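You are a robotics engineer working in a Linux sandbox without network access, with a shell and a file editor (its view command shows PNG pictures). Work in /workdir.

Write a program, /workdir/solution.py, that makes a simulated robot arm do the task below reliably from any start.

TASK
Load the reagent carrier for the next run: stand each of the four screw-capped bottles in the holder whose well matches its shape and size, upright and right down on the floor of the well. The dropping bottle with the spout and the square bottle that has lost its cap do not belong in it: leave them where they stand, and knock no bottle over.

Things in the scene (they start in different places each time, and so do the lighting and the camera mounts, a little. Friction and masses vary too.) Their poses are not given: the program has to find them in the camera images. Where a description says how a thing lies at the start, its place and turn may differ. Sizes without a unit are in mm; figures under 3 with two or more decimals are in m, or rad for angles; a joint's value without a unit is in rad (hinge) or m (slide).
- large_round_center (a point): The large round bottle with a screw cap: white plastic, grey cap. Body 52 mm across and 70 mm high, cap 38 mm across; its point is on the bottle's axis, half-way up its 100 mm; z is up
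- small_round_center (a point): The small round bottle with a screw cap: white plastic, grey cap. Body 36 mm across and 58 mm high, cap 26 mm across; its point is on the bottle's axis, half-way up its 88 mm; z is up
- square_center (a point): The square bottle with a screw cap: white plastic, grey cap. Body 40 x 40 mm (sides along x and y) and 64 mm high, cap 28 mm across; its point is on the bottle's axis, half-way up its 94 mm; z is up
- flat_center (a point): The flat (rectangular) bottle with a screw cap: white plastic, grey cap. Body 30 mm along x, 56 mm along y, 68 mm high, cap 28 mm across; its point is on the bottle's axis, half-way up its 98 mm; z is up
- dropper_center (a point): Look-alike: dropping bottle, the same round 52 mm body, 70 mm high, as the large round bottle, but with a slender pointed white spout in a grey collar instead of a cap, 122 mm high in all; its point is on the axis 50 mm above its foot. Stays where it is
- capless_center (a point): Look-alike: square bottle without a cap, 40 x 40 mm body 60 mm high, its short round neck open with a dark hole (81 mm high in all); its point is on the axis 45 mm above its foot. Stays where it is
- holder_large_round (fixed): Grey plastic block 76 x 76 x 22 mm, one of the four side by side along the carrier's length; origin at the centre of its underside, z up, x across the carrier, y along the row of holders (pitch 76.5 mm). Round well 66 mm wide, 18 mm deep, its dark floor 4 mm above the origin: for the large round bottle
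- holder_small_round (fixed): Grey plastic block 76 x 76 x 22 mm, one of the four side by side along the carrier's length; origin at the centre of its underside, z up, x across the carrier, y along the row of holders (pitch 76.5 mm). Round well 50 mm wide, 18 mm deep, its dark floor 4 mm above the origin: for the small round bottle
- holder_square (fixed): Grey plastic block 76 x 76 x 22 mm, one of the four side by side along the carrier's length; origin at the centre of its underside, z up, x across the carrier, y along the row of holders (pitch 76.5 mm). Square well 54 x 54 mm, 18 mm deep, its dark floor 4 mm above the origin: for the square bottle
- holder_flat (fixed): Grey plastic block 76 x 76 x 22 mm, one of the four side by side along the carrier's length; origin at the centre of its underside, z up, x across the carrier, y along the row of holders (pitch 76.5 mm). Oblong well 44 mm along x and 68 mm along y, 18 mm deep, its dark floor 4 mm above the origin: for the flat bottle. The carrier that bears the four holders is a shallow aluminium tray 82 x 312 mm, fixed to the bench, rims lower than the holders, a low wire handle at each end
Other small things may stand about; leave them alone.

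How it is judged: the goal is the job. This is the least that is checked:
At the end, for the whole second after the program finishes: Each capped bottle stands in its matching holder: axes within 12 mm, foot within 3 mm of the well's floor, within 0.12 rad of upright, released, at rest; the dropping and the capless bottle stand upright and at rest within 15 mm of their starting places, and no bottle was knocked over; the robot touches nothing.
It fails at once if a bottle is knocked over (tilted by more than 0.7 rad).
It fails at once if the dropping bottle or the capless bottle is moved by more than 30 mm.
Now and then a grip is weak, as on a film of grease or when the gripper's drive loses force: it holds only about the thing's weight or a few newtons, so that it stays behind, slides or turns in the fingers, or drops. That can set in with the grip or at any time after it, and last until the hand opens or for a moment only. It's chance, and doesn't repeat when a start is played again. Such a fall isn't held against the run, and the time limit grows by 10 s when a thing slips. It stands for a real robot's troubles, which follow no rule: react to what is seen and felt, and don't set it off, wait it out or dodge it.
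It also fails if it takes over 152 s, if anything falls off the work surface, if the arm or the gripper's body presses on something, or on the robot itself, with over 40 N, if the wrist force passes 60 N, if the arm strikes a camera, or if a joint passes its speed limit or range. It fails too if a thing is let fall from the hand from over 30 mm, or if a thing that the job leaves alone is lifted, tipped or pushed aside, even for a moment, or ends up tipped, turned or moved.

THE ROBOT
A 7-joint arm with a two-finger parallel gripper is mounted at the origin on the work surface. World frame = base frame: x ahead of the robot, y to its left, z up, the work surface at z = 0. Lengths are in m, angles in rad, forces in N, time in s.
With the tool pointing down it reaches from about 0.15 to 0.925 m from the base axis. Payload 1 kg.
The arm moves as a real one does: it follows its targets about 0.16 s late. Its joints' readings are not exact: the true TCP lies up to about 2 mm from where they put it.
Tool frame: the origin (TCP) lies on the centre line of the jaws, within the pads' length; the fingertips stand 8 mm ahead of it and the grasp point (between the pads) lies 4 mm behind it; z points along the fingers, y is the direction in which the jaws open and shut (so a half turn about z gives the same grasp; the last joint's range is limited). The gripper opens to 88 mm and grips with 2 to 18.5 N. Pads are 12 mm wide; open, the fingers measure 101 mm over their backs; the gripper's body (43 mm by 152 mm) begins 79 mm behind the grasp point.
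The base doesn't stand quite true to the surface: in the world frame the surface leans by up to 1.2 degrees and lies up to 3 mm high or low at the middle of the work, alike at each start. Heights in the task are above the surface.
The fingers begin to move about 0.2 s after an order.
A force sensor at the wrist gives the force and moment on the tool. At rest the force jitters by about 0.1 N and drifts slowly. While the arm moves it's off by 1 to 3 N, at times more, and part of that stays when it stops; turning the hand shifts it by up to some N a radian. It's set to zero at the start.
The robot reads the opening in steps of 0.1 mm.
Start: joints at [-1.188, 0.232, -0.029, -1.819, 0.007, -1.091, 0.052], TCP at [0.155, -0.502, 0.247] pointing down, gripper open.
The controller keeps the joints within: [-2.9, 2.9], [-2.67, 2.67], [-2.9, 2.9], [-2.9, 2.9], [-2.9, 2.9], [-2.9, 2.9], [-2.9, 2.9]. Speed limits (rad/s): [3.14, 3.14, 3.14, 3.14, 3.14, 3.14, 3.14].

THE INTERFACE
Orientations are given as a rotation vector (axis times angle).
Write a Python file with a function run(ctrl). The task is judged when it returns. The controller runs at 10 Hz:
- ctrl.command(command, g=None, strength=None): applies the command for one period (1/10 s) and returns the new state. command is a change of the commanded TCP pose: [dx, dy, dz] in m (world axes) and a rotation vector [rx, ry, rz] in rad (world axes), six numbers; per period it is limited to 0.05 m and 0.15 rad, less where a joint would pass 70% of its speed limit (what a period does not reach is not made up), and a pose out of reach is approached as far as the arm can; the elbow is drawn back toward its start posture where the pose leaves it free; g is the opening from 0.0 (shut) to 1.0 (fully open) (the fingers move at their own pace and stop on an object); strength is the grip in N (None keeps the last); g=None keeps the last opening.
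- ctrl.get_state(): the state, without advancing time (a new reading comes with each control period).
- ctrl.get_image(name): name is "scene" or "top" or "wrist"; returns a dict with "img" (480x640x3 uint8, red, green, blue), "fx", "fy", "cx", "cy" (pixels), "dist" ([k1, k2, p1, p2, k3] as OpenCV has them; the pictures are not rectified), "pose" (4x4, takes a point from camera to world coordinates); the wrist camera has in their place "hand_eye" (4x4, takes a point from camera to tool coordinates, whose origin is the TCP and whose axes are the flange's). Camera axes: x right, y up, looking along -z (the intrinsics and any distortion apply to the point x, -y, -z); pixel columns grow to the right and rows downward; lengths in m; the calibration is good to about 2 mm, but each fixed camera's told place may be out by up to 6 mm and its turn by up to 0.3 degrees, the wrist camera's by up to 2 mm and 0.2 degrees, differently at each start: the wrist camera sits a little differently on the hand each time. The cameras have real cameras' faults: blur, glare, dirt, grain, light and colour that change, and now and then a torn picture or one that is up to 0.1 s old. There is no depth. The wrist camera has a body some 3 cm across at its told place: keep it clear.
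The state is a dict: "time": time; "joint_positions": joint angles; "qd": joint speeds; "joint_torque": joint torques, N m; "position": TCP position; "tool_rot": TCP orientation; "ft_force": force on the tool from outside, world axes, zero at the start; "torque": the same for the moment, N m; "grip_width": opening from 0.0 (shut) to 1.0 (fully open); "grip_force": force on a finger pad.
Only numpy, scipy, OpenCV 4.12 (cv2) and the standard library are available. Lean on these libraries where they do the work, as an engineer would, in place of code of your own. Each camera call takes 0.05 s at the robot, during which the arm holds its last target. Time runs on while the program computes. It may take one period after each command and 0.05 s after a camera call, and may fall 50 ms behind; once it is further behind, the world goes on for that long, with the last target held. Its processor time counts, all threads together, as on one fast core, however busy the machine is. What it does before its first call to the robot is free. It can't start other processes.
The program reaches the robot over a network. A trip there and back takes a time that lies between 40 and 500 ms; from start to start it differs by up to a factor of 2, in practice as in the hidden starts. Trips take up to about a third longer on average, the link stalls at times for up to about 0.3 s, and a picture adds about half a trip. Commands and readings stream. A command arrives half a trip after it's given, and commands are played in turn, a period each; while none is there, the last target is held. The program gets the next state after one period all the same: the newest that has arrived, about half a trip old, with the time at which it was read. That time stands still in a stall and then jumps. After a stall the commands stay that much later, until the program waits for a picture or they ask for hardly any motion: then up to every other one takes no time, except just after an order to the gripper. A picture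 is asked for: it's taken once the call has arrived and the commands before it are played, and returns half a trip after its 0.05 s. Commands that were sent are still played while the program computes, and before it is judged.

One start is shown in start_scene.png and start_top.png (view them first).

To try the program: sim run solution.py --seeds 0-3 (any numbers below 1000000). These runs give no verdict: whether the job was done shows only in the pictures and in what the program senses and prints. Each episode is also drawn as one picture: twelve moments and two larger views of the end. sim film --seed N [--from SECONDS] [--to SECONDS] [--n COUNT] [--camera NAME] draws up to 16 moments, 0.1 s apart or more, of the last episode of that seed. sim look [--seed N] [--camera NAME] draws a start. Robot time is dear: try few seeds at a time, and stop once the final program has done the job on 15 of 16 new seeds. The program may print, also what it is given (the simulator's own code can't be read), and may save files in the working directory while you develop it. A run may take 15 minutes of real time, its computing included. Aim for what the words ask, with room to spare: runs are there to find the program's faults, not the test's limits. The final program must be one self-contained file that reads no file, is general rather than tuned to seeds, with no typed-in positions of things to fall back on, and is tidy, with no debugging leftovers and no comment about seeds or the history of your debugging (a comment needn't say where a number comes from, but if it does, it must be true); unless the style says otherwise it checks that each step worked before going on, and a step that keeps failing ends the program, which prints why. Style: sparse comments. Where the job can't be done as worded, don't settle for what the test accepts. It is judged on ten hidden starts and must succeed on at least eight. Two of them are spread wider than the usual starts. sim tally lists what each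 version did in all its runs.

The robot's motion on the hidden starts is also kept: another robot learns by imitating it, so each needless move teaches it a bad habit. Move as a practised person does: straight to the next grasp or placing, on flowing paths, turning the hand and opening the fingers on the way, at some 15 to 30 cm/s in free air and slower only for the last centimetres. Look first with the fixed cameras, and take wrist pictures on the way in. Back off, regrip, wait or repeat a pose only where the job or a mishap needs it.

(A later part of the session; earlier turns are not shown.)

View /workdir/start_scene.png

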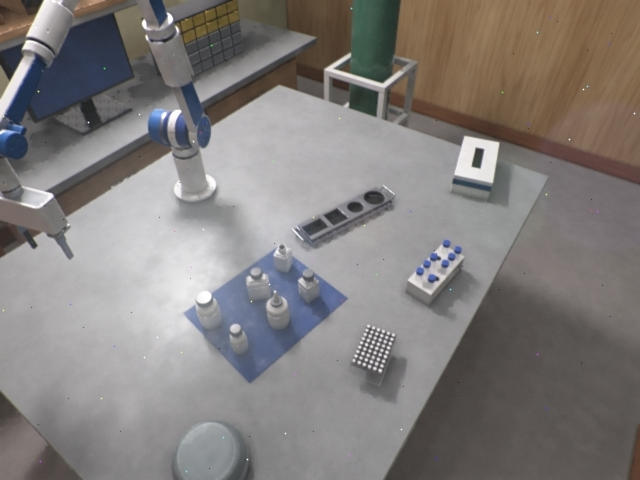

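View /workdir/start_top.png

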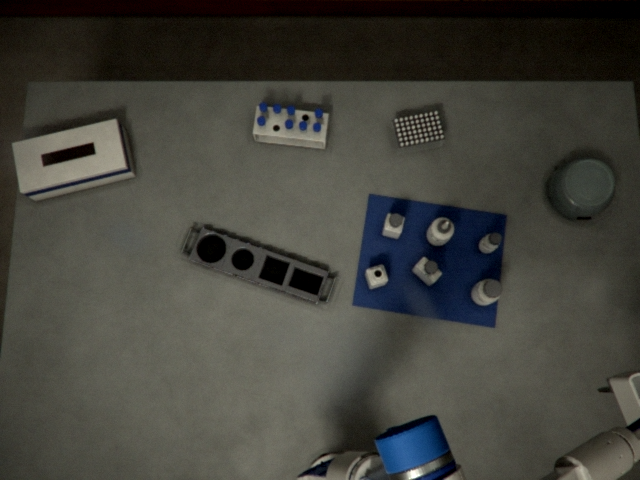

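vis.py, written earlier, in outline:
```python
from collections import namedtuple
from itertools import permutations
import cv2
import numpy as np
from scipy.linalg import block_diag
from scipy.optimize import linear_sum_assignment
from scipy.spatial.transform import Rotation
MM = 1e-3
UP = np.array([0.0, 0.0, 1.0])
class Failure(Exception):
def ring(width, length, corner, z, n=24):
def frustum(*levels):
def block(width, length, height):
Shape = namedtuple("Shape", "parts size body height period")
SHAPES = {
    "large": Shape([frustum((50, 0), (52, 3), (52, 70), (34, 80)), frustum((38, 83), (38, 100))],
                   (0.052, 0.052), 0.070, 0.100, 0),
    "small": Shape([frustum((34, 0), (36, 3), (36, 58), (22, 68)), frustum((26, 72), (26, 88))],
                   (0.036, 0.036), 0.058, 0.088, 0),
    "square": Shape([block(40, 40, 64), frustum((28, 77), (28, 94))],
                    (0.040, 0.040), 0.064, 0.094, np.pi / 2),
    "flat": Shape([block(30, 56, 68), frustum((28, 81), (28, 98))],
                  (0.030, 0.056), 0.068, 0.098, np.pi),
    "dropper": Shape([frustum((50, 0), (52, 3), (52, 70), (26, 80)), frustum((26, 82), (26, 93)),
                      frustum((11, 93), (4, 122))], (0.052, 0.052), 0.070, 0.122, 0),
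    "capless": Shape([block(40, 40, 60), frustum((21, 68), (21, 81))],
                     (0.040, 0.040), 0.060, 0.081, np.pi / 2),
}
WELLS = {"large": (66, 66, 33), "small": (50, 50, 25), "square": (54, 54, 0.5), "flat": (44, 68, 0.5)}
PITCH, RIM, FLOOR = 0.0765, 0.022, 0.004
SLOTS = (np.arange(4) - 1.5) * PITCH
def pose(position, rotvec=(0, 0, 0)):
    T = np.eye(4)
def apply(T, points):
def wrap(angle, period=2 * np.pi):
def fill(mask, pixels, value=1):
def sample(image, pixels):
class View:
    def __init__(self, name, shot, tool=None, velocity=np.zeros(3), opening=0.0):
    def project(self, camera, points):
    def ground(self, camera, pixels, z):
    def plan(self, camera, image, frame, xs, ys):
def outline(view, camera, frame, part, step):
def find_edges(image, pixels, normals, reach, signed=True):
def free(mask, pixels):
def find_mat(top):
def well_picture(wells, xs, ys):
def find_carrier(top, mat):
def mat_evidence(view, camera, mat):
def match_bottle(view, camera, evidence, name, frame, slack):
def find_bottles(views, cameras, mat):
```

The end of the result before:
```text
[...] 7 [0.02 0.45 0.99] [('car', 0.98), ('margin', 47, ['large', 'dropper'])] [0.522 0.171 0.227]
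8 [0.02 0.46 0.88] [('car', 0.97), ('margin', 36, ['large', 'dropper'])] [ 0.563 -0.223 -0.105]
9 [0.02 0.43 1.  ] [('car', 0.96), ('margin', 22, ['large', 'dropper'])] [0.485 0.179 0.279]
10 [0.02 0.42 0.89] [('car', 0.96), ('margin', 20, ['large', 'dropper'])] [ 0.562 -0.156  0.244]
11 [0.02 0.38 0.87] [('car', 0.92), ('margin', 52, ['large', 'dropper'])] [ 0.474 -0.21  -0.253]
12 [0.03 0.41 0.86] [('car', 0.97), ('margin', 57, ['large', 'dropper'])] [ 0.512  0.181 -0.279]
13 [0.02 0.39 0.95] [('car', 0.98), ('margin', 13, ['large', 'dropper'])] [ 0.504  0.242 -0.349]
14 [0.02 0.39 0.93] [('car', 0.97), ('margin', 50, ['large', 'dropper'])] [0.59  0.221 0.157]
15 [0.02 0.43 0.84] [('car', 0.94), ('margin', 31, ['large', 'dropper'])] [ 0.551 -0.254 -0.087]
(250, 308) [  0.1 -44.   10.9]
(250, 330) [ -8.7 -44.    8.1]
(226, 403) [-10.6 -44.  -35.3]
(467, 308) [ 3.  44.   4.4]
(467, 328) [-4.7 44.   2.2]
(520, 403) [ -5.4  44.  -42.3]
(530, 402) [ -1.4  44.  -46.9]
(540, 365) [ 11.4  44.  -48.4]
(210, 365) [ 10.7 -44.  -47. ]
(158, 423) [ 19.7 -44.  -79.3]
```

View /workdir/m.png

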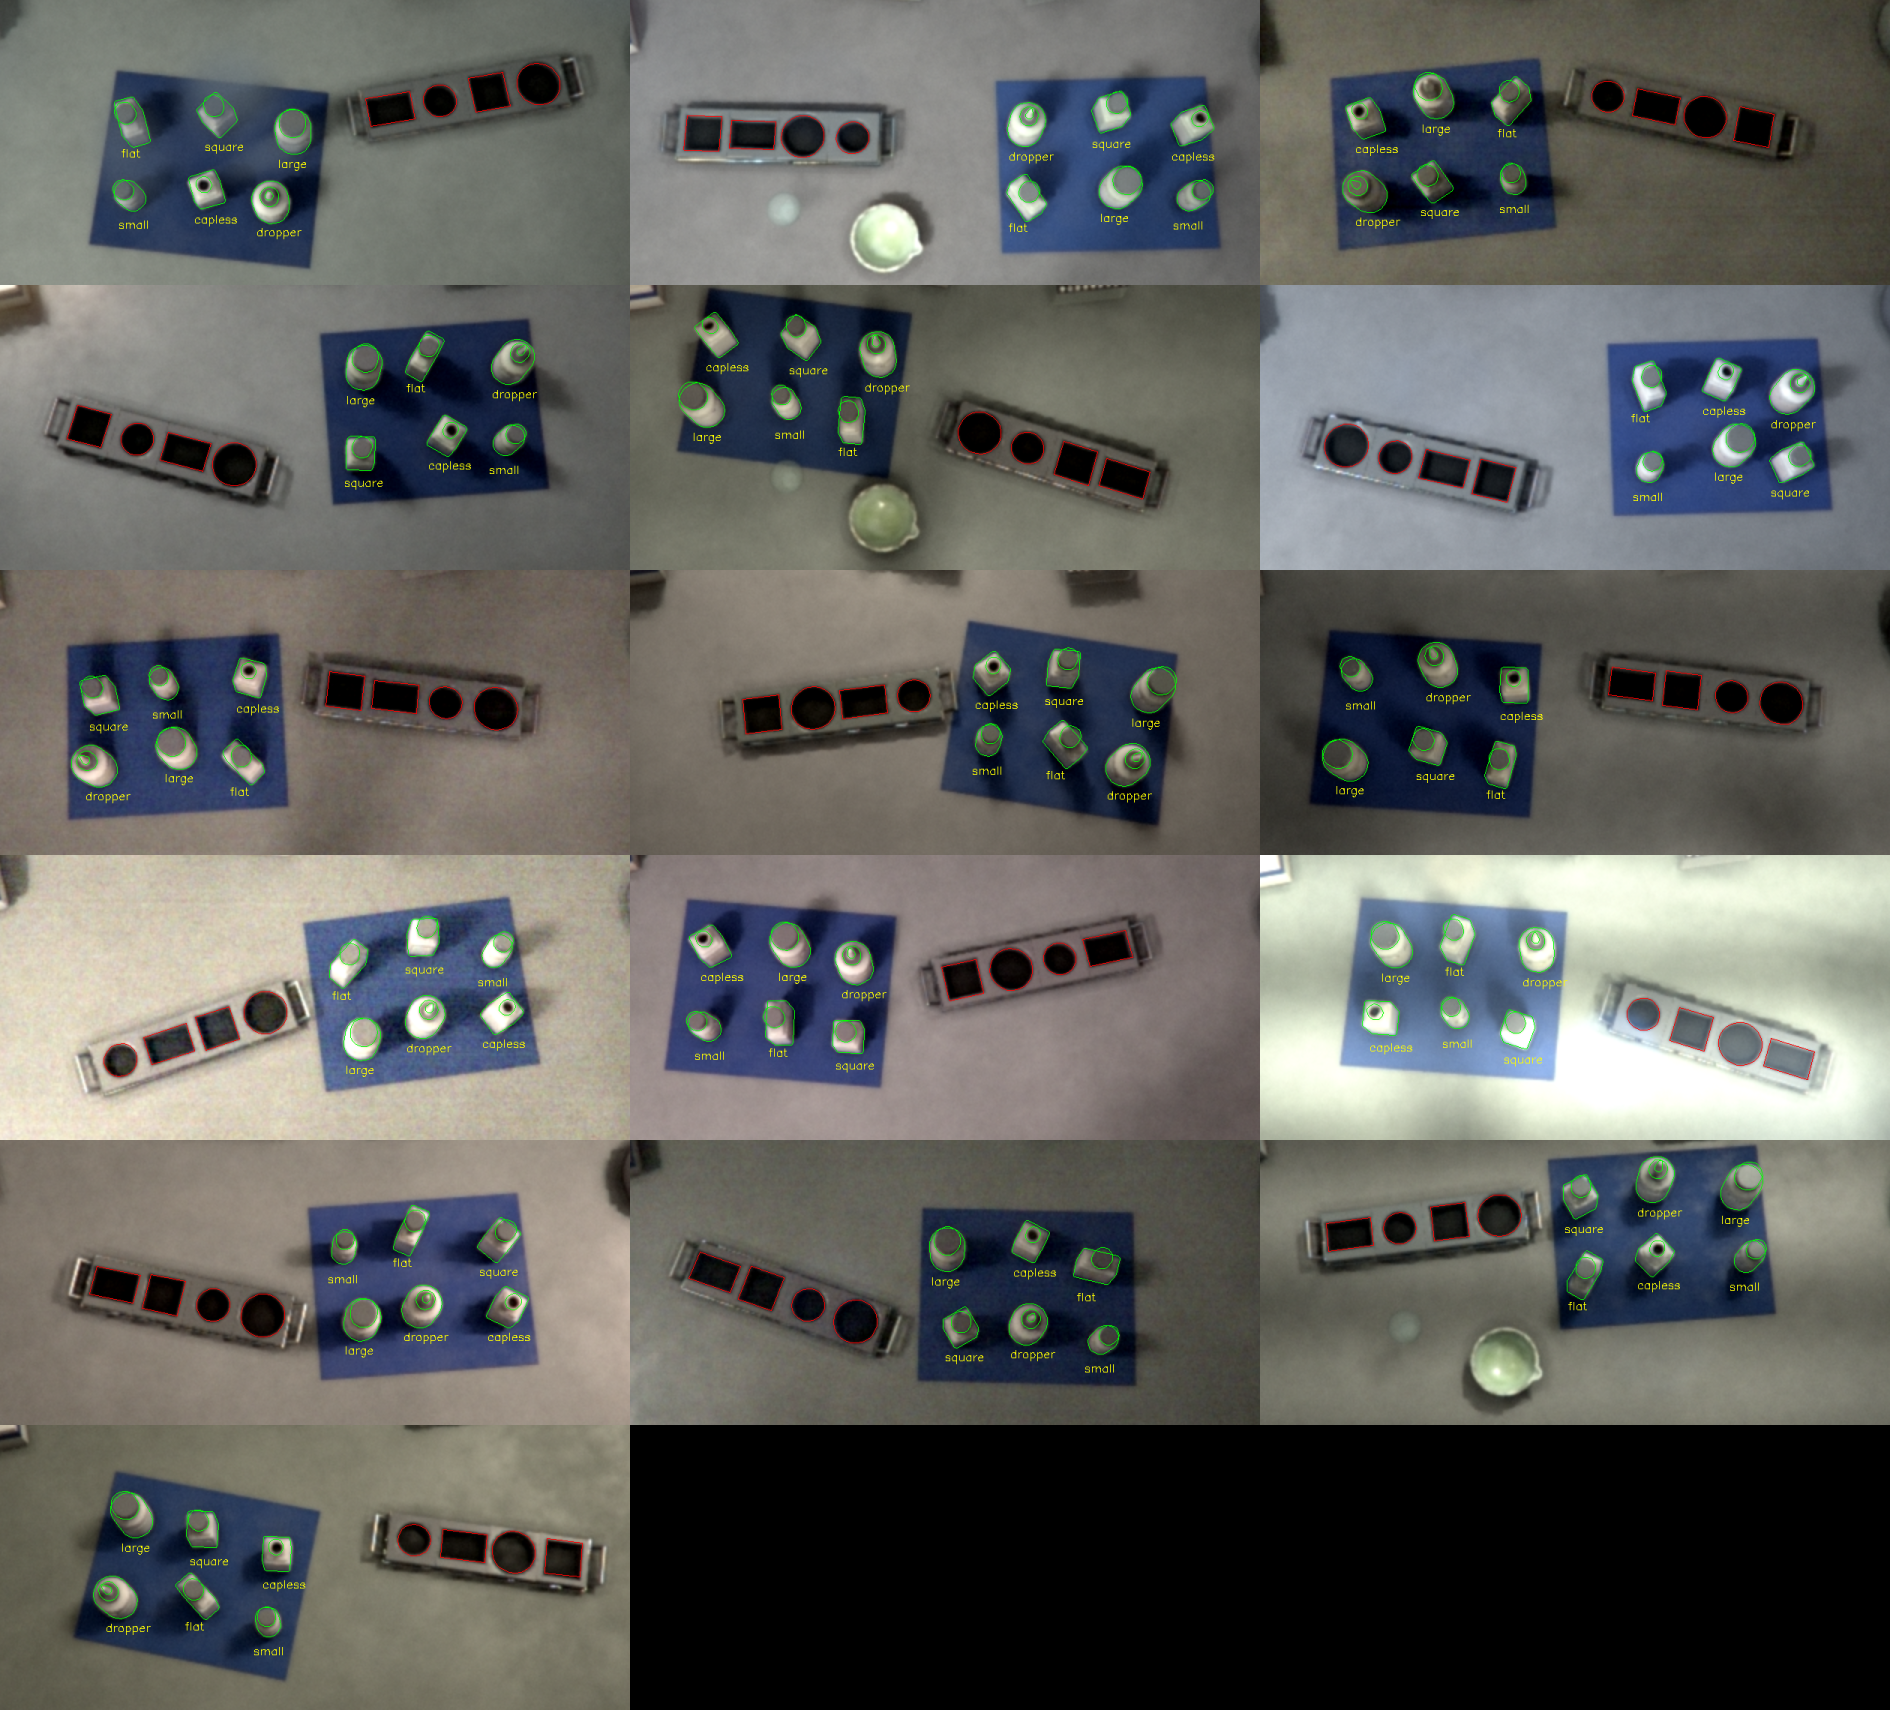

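```bash
cd /workdir; python3 - <<'E'
s=open('vis.py').read()
s=s.replace("\nDBG = []\n","")
s+='''

# ---------------------------------------------------------------- scene estimate

def box(xs, ys, zs):
    return np.array([(x, y, z) for x in xs for y in ys for z in zs])


def hand_mask(view, camera):
    """Pixels of a wrist picture that the gripper may cover."""
    mask = np.zeros(view.grey.shape, np.uint8)
    if view.tool is not None:
        inner = view.opening / 2 - 0.002
        for side in (-1, 1):
            for part in (box((-0.009, 0.009), (inner, inner + 0.012), (0.011, -0.045)),
                         box((-0.015, 0.015), (inner, inner + 0.018), (-0.042, -0.08)),
                         box((-0.022, 0.024), (inner, inner + 0.05), (-0.072, -0.085))):
                fill(mask, view.project(camera, apply(view.tool, part * [1, side, 1])))
        mask[-15:] = 1
    return mask


class Scene:
    """Joint Gaussian estimate of bottles, carrier, bench plane and camera errors, fitted to edges."""

    def __init__(self, carrier, slots, mat):
        self.slots, self.mat = slots, mat
        self.middle = (carrier[:2] + mat[:, :2].mean(0)) / 2
        fixed = [0.004] * 3 + [0.003] * 3
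        spreads = {"bench": [0.002, 0.012, 0.012], "carrier": [0.012, 0.012, 0.05],
                   "top": fixed, "scene": fixed, "wrist": [0.0012] * 3 + [0.002] * 3, "arm": [0.001] * 3,
                   **{name: [1.0] * 3 for name in SHAPES}}
        ends = np.cumsum([len(s) for s in spreads.values()])
        self.at = {key: np.arange(end - len(s), end) for (key, s), end in zip(spreads.items(), ends)}
        self.cov = np.diag(np.concatenate(list(spreads.values())) ** 2)
        self.x = np.zeros(ends[-1])
        self.x[self.at["carrier"]] = carrier
        self.base = {}

    def __getitem__(self, key):
        return self.x[self.at[key]]

    def reset(self, key, value, cov):
        i = self.at[key]
        self.x[i] = value
        self.cov[i, :] = self.cov[:, i] = 0
        self.cov[np.ix_(i, i)] = cov

    def stand(self, name, place, base=0.0, spread=(0.008, 0.008, 0.2)):
        """Note that a bottle stands at (x, y, yaw), base above the bench."""
        self.reset(name, place, np.diag(np.square(spread)))
        self.base[name] = base

    def on_bench(self, x, y, yaw, height=0.0):
        z, sx, sy = self["bench"]
        T = pose([x, y, z + sx * (x - self.middle[0]) + sy * (y - self.middle[1]) + height], [sy, -sx, 0])
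        return T @ pose(np.zeros(3), yaw * UP)

    def frame(self, key):
        return self.on_bench(*self[key], self.base.get(key, 0.0))

    def well(self, name):
        """Frame at the centre of a well's floor."""
        return self.frame("carrier") @ pose([0, self.slots[name], FLOOR])

    def camera(self, view):
        error = self[view.name]
        T = view.mount @ pose(error[:3], error[3:])
        return T if view.tool is None else pose(self["arm"]) @ view.tool @ T

    def pixels(self, view, key, points):
        return view.project(self.camera(view), apply(self.frame(key), points))

    def jacobian(self, view, key, points, normals):
        """Change of each point's place along its normal with the state."""
        camera, frame = self.camera(view), self.frame(key)
        world = apply(frame, points)
        here = view.project(camera, world)
        g = np.stack([((view.project(camera, world + 1e-5 * e) - here) * normals).sum(1) / 1e-5
                      for e in np.eye(3)], axis=1)
        arm = world - frame[:3, 3]
        rise = g[:, 2:] * np.c_[np.ones(len(g)), world[:, :2] - self.middle]
        J = np.zeros((len(g), len(self.x)))
        J[:, self.at[key]] = np.c_[g[:, :2], np.cross(arm, g)[:, 2]]
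        J[:, self.at["bench"]] = rise - np.c_[np.zeros(len(g)), g[:, :2] * points[:, 2:]]
        J[:, self.at[view.name]] = -np.c_[g @ camera[:3, :3], np.cross(world - camera[:3, 3], g) @ camera[:3, :3]]
        if view.tool is not None:
            J[:, self.at["arm"]] = -g
        return J

    def contours(self, view, keys, hidden):
        """For each thing in keys: image to search, and its visible edge points, pixels and normals."""
        camera = self.camera(view)
        step = 5 if view.name == "wrist" else 2
        cover = np.zeros(view.grey.shape, np.uint8)
        hulls = {}
        for name in self.base:
            hulls[name] = [view.project(camera, apply(self.frame(name), part)) for part in SHAPES[name].parts]
            for hull in hulls[name]:
                fill(cover, hull)
        cover |= hidden
        on_mat = np.ones_like(cover)
        fill(on_mat, view.project(camera, np.array([self.on_bench(x, y, 0)[:3, 3] for x, y, _ in self.mat])), 0)
        for key in keys:
            frame = self.frame(key)
            if key == "carrier":
                parts = [ring(*WELLS[name], RIM / MM, 48) + [0, slot, 0] for name, slot in self.slots.items()]
            else:
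                parts = SHAPES[key].parts
            points, pixels, normals = map(np.vstack, zip(*(outline(view, camera, frame, p, step) for p in parts)))
            keep = free(cover, pixels + 2 * normals) & free(cover, pixels + (step + 2) * normals)
            if key == "carrier":
                keep &= free(cover, pixels - step * normals)
                far = np.cross(np.c_[normals, np.zeros(len(normals))], UP)
            else:
                keep &= free(hidden, pixels - 2 * normals) & free(on_mat, pixels + step * normals)
            if keep.sum() >= 6:
                yield key, view.grey if key == "carrier" else view.blue, points[keep], pixels[keep], normals[keep]

    def update(self, view, keys, held=None, rounds=4):
        """Refine the estimate with one picture; returns for each thing the share of its edges found."""
        if view.tool is not None:
            self.reset("arm", 0, np.eye(3) * 0.0008 ** 2 + np.outer(view.velocity, view.velocity) * 0.07 ** 2)
        hidden = hand_mask(view, self.camera(view))
        for part in held or ():
            fill(hidden, view.project(self.camera(view), apply(view.tool, part)))
        prior, information, cov = self.x.copy(), np.linalg.inv(self.cov), self.cov
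        found = {}
        for k in range(rounds):
            A, b = information.copy(), information @ (prior - self.x)
            for key, image, points, pixels, normals in self.contours(view, keys, hidden):
                J = self.jacobian(view, key, points, normals)
                doubt = np.sqrt(((J @ self.cov) * J).sum(1)) * 0.4 ** k
                reach = np.minimum(2.5 * doubt + 2.5, 24)
                offset, slope = find_edges(image, pixels, normals, reach)
                clear = np.clip(slope / (0.6 * np.quantile(slope, 0.8) + 0.5), 0, 1) ** 2
                weight = clear / (1 + (offset / (doubt + 1)) ** 2) * min(1, 20 / len(points))
                A += J.T @ (J * weight[:, None])
                b += J.T @ (weight * offset)
                found[key] = np.mean((np.abs(offset) < 2) & (clear > 0.1))
                if k == rounds - 1: DBG.append((key, pixels, normals, offset, clear))
            cov = np.linalg.inv(A)
            self.x += cov @ b
        self.cov = cov
        return found

DBG = []
'''
s=s.replace("                far = np.cross(np.c_[normals, np.zeros(len(normals))], UP)\n","")
open('vis.py','w').write(s)
E
cat > t2.py <<'E'
import pickle,time,sys
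from vis import *
np.set_printoptions(precision=1,suppress=True,linewidth=150)
def draw(S,v,img,f=2):
    im=cv2.resize(img,None,fx=f,fy=f,interpolation=cv2.INTER_CUBIC)[...,::-1].copy();C=S.camera(v)
    P=lambda p:(p*f+(f-1)/2).round().astype(np.int32)
    for n in S.base:
        for p in SHAPES[n].parts: cv2.polylines(im,[cv2.convexHull(P(S.pixels(v,n,p)))],1,(0,200,0))
    for n,y in S.slots.items():
        for z in (22,4): cv2.polylines(im,[P(S.pixels(v,'carrier',ring(*WELLS[n],z)+[0,y,0]))],1,(0,200,0))
    for d in DBG:
        if len(d)==5:
            for p,c in zip(d[1]+d[2]*d[3][:,None],d[4]):
                if c>.1: cv2.circle(im,tuple(P(p)),1,(0,0,255),-1)
    DBG.clear()
    return im
if __name__=='__main__':
    D=pickle.load(open(f'd/f0.pkl','rb'))
    V=[View(n,D[n]) for n in ('top','scene')]
    mat=find_mat(V[0]); car,sl=find_carrier(V[0],mat); S=Scene(car,sl,mat)
    for v in V: print(S.update(v,['carrier']))
    B=find_bottles(V,[S.camera(v) for v in V],mat)
    for n,b in B.items(): S.stand(n,b)
    o=[]
    for v in V:
        DBG.clear();t=time.process_time();print(S.update(v,list(B)),time.process_time()-t);o.append(draw(S,v,D[v.name]['img'],4)[560:1520,700:1980])
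    L,W=pickle.load(open('d/w0.pkl','rb'))
    for i in (3,1,2,0,4):
        w=W[i];t=time.process_time();v=View('wrist',w,pose(w['s']['position'],w['s']['tool_rot']),opening=.088)
        x0=S.x.copy();f=S.update(v,['carrier',*B]);print({k:round(a,2) for k,a in f.items()},time.process_time()-t)
        print({k:(S.x-x0)[i]*1e3 for k,i in S.at.items() if k in ('carrier','large','flat','square')},S['bench']*1e3,S['arm']*1e3,S['wrist']*1e3)
        o.append(draw(S,v,w['img']))
    cv2.imwrite('m.png',np.vstack([np.hstack(o[:2]),np.hstack(o[2:4])]));cv2.imwrite('m2.png',np.vstack([np.hstack(o[4:6]),np.hstack([o[6],o[6]*0])]))
E
OMP_NUM_THREADS=1 python3 t2.py
```

View /workdir/m.png

```text
{'carrier': np.float64(1.0)}
{'carrier': np.float64(1.0)}
{'large': np.float64(1.0), 'small': np.float64(0.975), 'square': np.float64(1.0), 'flat': np.float64(1.0), 'dropper': np.float64(1.0), 'capless': np.float64(1.0)} 0.06242719799999996
{'large': np.float64(0.9791666666666666), 'small': np.float64(1.0), 'square': np.float64(1.0), 'flat': np.float64(0.9565217391304348), 'dropper': np.float64(1.0), 'capless': np.float64(1.0)} 0.061727879999999846
{'large': np.float64(0.65), 'small': np.float64(1.0), 'square': np.float64(0.98), 'flat': np.float64(0.86), 'dropper': np.float64(0.6), 'capless': np.float64(1.0)} 0.07815473800000028
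{'carrier': array([-2.6, -1.2,  0.8]), 'large': array([ -2.4,  -1.7, -11.3]), 'square': array([-2.9, -2.4, -0.8]), 'flat': array([-3.2, -2.5, 21.9])} [ 2.7 12.   6.3] [ 0.3  0.2 -0.2] [-0.4  0.8 -0.3  0.3  0.6 -0.1]
{'carrier': np.float64(0.98), 'large': np.float64(0.96), 'square': np.float64(1.0), 'dropper': np.float64(1.0), 'capless': np.float64(1.0)} 0.07479400699999994
{'carrier': array([-0.4, -0.9, -1. ]), 'large': array([  0.1,  -0.7, 115.9]), 'square': array([ 0.1,  0.2, -0.4]), 'flat': array([ 0.2, -0.4, -6.2])} [ 3.  13.5  9.3] [ 0.  -0.1 -1.1] [-0.6  0.8 -0.6  0.2 -1.5  0.2]
{'carrier': np.float64(1.0), 'large': np.float64(0.84), 'small': np.float64(1.0), 'square': np.float64(1.0), 'flat': np.float64(0.76), 'dropper': np.float64(0.91), 'capless': np.float64(0.98)} 0.11999235599999958
{'carrier': array([-0. , -0.1,  1.3]), 'large': array([-0.2,  0. ,  7.7]), 'square': array([-0.2, -0. , -3.5]), 'flat': array([-0.4, -0.3, 14.8])} [ 2.9 13.9  8.5] [0.7 0.1 0.9] [-0.6  0.8 -0.4  0.8 -1.4  0.4]
{'carrier': np.float64(0.98), 'large': np.float64(1.0), 'dropper': np.float64(1.0)} 0.06196595399999971
{'carrier': array([ 0.1, -0. ,  1. ]), 'large': array([ 0.1, -0.3, 16.3]), 'square': array([ 0.1, -0.4, -0.4]), 'flat': array([ 0.1, -0.4,  0.4])} [ 3.4 14.7  6.6] [ 0.  -0.1 -0.9] [-0.6  0.9 -0.6  0.7 -2.3 -0.1]
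{'carrier': np.float64(1.0), 'large': np.float64(0.8), 'small': np.float64(0.87), 'square': np.float64(0.76), 'dropper': np.float64(0.81), 'capless': np.float64(0.96)} 0.090784427
{'carrier': array([ 0.7, -0.5,  0.7]), 'large': array([ 0.6, -0.4, -6.7]), 'square': array([ 0.6, -0.5, -1.3]), 'flat': array([ 0.6, -0.6, -0.4])} [ 3.3 15.8  6.4] [0.3 0.6 0.7] [-0.2  1.3 -0.4  1.7 -2.5  0.1]
```

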